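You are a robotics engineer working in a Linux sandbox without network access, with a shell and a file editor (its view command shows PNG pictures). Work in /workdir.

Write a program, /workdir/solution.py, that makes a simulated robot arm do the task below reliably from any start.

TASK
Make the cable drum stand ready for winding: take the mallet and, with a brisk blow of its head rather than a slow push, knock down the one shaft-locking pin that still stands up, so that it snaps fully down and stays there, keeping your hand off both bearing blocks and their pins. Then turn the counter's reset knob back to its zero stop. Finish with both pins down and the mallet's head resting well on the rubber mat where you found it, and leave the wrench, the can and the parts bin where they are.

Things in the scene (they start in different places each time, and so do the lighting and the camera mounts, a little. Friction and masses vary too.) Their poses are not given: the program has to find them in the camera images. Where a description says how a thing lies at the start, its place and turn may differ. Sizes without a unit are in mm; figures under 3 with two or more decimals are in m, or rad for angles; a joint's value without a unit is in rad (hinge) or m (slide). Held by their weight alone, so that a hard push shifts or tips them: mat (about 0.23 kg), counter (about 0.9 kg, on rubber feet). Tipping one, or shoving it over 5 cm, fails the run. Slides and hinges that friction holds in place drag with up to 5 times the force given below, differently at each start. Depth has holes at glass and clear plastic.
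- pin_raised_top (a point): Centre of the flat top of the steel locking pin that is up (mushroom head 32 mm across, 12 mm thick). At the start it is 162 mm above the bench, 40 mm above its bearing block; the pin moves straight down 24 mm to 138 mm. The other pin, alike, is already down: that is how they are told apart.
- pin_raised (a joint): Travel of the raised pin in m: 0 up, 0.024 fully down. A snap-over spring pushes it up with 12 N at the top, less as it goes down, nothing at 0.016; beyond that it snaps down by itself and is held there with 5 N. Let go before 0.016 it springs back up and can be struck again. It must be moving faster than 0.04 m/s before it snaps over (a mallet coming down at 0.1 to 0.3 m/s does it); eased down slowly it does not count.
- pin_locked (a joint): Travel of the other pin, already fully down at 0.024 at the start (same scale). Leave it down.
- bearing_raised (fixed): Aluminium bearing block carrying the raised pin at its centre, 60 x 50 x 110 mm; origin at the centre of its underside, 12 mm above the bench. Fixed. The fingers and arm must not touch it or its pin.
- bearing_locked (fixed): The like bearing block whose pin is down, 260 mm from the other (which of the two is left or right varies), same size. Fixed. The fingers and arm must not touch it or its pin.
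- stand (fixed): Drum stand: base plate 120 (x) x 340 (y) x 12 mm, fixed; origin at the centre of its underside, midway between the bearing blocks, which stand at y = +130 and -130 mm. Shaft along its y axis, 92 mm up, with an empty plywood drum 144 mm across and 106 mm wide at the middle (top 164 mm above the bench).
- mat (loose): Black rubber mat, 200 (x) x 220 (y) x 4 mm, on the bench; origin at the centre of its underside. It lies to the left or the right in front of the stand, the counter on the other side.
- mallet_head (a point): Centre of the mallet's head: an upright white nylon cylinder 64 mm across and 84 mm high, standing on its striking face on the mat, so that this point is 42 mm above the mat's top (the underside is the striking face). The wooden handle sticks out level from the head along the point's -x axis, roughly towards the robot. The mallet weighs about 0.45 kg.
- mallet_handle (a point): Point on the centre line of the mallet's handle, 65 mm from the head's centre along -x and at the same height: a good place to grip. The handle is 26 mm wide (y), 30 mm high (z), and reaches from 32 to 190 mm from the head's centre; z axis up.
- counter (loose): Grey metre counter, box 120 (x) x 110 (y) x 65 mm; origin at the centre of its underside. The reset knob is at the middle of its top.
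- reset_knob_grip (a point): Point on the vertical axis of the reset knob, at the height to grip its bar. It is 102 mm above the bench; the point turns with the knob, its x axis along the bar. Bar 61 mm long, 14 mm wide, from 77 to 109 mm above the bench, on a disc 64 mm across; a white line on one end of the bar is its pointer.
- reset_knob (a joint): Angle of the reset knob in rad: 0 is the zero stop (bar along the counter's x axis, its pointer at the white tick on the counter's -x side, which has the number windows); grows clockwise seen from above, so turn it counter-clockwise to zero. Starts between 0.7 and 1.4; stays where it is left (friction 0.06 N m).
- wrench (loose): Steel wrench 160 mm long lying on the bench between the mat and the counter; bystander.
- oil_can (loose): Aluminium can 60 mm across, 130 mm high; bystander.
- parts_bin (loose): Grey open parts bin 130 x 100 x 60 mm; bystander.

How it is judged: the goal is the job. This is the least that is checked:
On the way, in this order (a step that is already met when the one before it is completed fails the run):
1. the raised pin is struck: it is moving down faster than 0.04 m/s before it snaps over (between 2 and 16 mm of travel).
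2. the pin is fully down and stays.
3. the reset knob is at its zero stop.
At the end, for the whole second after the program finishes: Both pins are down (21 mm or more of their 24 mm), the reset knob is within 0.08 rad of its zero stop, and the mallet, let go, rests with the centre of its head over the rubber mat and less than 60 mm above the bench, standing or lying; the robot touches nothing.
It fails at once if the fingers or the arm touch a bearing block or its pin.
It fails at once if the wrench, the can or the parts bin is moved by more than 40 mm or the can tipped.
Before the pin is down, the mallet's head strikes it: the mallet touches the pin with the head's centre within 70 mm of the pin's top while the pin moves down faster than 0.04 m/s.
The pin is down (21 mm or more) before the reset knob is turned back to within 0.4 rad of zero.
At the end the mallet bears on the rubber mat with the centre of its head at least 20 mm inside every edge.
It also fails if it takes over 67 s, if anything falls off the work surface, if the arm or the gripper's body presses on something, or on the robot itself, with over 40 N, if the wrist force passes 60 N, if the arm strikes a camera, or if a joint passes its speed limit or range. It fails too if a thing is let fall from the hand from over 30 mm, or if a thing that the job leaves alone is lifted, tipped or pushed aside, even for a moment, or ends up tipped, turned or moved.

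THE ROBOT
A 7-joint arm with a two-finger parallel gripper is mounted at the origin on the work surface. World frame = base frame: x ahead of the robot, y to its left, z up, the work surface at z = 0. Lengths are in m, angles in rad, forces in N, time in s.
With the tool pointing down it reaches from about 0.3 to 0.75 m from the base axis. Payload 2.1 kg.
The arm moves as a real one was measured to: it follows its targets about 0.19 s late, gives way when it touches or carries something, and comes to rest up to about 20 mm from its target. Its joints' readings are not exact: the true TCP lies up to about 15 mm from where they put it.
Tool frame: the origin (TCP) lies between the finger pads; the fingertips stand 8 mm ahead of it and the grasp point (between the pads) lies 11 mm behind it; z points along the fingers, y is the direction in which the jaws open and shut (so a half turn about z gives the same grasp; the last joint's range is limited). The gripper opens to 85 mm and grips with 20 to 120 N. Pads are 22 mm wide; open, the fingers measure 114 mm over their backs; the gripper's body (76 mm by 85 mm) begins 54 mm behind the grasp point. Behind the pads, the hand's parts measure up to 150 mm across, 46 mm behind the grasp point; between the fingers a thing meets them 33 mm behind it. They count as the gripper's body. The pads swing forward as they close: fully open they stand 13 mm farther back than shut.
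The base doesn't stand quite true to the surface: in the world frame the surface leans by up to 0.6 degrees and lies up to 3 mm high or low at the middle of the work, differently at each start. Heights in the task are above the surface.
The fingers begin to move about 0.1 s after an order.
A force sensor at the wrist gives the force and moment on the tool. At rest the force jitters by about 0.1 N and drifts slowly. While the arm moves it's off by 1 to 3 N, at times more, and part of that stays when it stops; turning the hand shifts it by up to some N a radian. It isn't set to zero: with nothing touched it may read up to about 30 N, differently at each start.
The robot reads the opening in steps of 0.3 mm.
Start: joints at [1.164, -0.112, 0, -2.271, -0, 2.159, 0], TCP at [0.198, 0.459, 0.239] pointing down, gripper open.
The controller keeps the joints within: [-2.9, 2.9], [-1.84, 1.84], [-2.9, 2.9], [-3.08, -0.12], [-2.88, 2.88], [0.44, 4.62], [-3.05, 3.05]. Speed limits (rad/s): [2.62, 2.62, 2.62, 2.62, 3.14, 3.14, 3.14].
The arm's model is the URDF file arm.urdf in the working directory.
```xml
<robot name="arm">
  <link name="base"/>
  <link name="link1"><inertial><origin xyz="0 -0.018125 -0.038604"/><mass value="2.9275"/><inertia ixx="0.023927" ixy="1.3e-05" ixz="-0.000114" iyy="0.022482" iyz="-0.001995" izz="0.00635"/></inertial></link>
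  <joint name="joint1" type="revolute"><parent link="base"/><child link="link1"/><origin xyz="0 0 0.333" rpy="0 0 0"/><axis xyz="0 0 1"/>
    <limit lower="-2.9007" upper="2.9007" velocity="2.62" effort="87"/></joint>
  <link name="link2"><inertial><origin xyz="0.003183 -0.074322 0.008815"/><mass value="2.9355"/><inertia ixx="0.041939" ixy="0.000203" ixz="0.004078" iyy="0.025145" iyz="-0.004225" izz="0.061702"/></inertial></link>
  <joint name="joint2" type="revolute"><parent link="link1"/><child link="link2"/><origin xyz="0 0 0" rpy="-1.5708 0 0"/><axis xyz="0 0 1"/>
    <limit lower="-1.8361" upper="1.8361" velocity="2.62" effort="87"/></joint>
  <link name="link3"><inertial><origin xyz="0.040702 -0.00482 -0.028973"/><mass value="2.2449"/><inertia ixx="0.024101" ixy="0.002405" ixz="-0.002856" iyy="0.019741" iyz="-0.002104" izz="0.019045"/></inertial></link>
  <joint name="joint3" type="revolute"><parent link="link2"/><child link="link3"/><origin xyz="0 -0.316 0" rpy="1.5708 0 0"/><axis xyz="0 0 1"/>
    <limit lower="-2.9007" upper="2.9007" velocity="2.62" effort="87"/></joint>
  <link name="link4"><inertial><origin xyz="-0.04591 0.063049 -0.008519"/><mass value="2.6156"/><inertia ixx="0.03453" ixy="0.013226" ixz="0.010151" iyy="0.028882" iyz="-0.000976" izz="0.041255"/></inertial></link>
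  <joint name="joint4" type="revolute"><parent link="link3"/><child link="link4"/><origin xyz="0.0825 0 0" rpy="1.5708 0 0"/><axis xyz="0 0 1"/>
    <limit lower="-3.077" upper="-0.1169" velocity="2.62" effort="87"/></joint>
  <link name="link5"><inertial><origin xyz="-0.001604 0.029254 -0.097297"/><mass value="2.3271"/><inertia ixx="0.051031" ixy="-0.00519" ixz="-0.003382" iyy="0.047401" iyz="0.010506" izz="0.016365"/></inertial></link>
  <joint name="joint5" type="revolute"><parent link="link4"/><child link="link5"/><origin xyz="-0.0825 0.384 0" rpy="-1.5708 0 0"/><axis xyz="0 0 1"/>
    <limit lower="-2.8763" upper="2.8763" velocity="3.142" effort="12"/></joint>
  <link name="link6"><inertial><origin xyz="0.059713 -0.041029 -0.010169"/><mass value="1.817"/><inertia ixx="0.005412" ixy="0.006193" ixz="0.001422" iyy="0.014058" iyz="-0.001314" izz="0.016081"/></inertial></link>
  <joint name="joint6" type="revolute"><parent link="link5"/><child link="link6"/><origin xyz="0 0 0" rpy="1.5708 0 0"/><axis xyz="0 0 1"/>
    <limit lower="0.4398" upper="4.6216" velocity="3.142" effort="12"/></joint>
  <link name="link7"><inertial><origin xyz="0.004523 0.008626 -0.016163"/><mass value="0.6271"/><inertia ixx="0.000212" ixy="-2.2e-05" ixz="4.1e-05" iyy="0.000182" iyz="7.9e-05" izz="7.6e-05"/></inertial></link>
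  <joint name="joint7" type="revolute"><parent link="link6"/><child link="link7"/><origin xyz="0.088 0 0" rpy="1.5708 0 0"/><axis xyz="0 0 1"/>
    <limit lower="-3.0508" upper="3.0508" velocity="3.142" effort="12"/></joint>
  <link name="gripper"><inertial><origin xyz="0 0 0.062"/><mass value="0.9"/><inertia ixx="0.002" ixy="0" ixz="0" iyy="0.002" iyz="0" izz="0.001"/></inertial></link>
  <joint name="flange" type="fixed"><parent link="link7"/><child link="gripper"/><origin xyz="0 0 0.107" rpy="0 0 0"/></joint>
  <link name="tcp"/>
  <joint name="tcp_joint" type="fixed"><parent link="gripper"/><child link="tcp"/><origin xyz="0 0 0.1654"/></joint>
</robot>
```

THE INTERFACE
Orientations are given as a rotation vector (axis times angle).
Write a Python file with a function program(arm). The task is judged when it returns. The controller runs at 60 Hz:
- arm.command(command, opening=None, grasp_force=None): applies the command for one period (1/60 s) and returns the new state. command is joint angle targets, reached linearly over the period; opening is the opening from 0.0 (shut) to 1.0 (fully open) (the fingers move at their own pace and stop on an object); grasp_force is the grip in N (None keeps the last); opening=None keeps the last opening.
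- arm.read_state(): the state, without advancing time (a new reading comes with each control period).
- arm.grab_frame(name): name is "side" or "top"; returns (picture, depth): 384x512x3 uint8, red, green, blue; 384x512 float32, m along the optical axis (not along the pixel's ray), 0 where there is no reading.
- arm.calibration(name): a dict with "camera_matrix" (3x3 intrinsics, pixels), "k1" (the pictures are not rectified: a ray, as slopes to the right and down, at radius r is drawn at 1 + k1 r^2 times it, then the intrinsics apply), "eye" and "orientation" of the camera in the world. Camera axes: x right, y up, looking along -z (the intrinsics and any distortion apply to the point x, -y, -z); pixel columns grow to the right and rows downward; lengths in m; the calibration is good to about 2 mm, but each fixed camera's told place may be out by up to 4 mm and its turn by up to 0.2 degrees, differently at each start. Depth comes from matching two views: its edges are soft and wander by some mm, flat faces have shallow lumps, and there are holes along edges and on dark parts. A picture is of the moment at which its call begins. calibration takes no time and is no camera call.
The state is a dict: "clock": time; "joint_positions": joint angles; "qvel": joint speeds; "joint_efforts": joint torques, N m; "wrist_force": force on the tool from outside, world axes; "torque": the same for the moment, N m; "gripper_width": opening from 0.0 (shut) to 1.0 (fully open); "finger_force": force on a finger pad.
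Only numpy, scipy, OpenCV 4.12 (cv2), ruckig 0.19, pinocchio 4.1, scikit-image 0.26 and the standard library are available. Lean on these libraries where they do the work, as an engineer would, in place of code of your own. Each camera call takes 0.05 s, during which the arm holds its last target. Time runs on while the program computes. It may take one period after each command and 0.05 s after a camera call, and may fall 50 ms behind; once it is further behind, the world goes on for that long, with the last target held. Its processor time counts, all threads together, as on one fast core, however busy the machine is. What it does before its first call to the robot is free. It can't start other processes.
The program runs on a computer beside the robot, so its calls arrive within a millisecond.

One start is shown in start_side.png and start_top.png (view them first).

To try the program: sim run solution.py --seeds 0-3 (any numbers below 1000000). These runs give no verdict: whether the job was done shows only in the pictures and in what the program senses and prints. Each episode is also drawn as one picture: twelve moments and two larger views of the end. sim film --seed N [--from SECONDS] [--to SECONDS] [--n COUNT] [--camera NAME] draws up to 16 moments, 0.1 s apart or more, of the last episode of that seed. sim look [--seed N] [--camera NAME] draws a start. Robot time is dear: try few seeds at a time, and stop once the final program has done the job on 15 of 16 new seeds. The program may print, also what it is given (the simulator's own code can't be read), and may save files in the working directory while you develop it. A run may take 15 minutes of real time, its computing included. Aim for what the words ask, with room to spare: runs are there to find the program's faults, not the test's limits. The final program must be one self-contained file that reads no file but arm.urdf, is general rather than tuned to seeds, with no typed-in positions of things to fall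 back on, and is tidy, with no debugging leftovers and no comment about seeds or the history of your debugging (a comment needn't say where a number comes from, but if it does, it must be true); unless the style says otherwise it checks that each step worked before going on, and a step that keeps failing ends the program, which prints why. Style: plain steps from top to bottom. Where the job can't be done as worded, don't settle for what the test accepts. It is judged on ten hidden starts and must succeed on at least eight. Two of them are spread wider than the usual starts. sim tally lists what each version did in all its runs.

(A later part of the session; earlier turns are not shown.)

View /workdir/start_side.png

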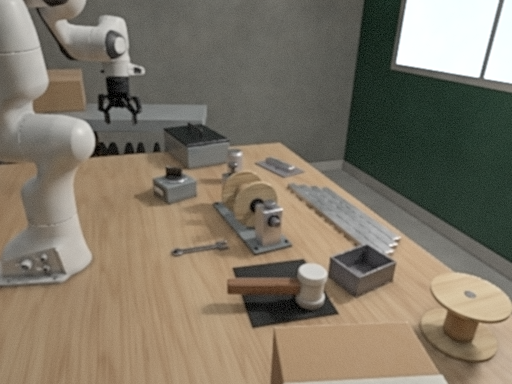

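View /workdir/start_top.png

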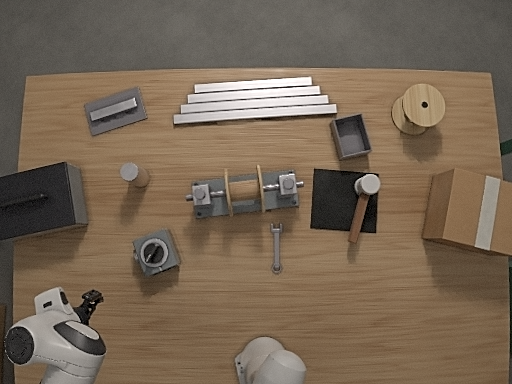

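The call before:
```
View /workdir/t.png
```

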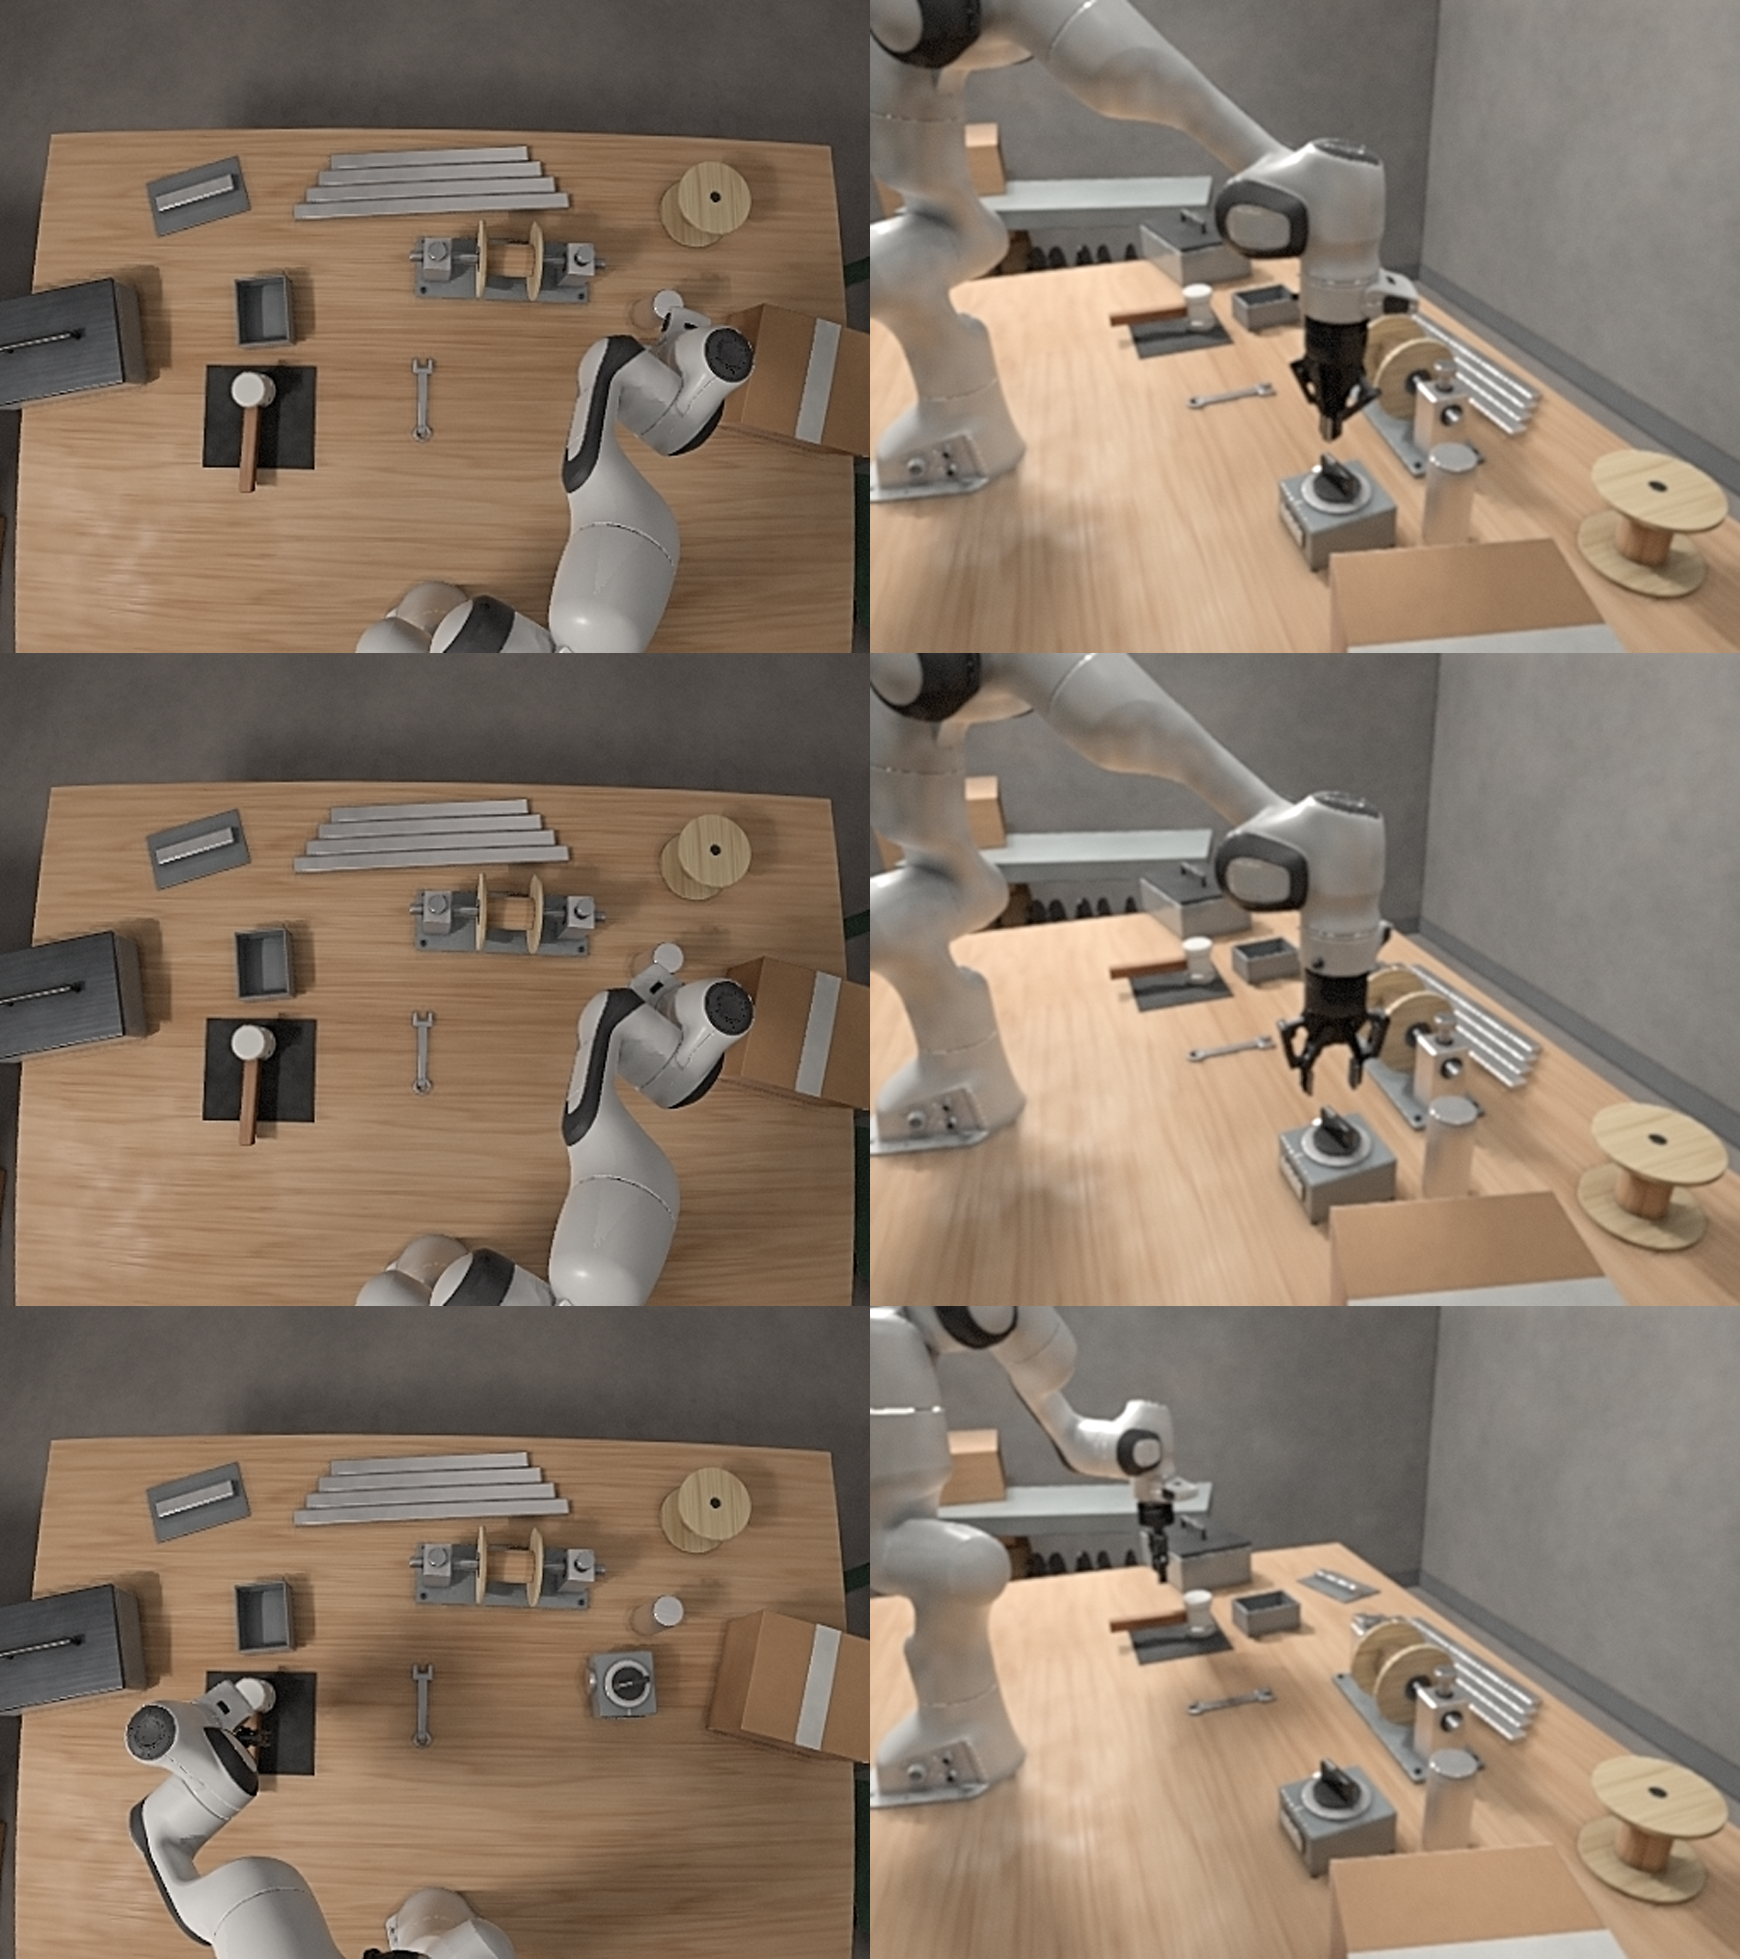

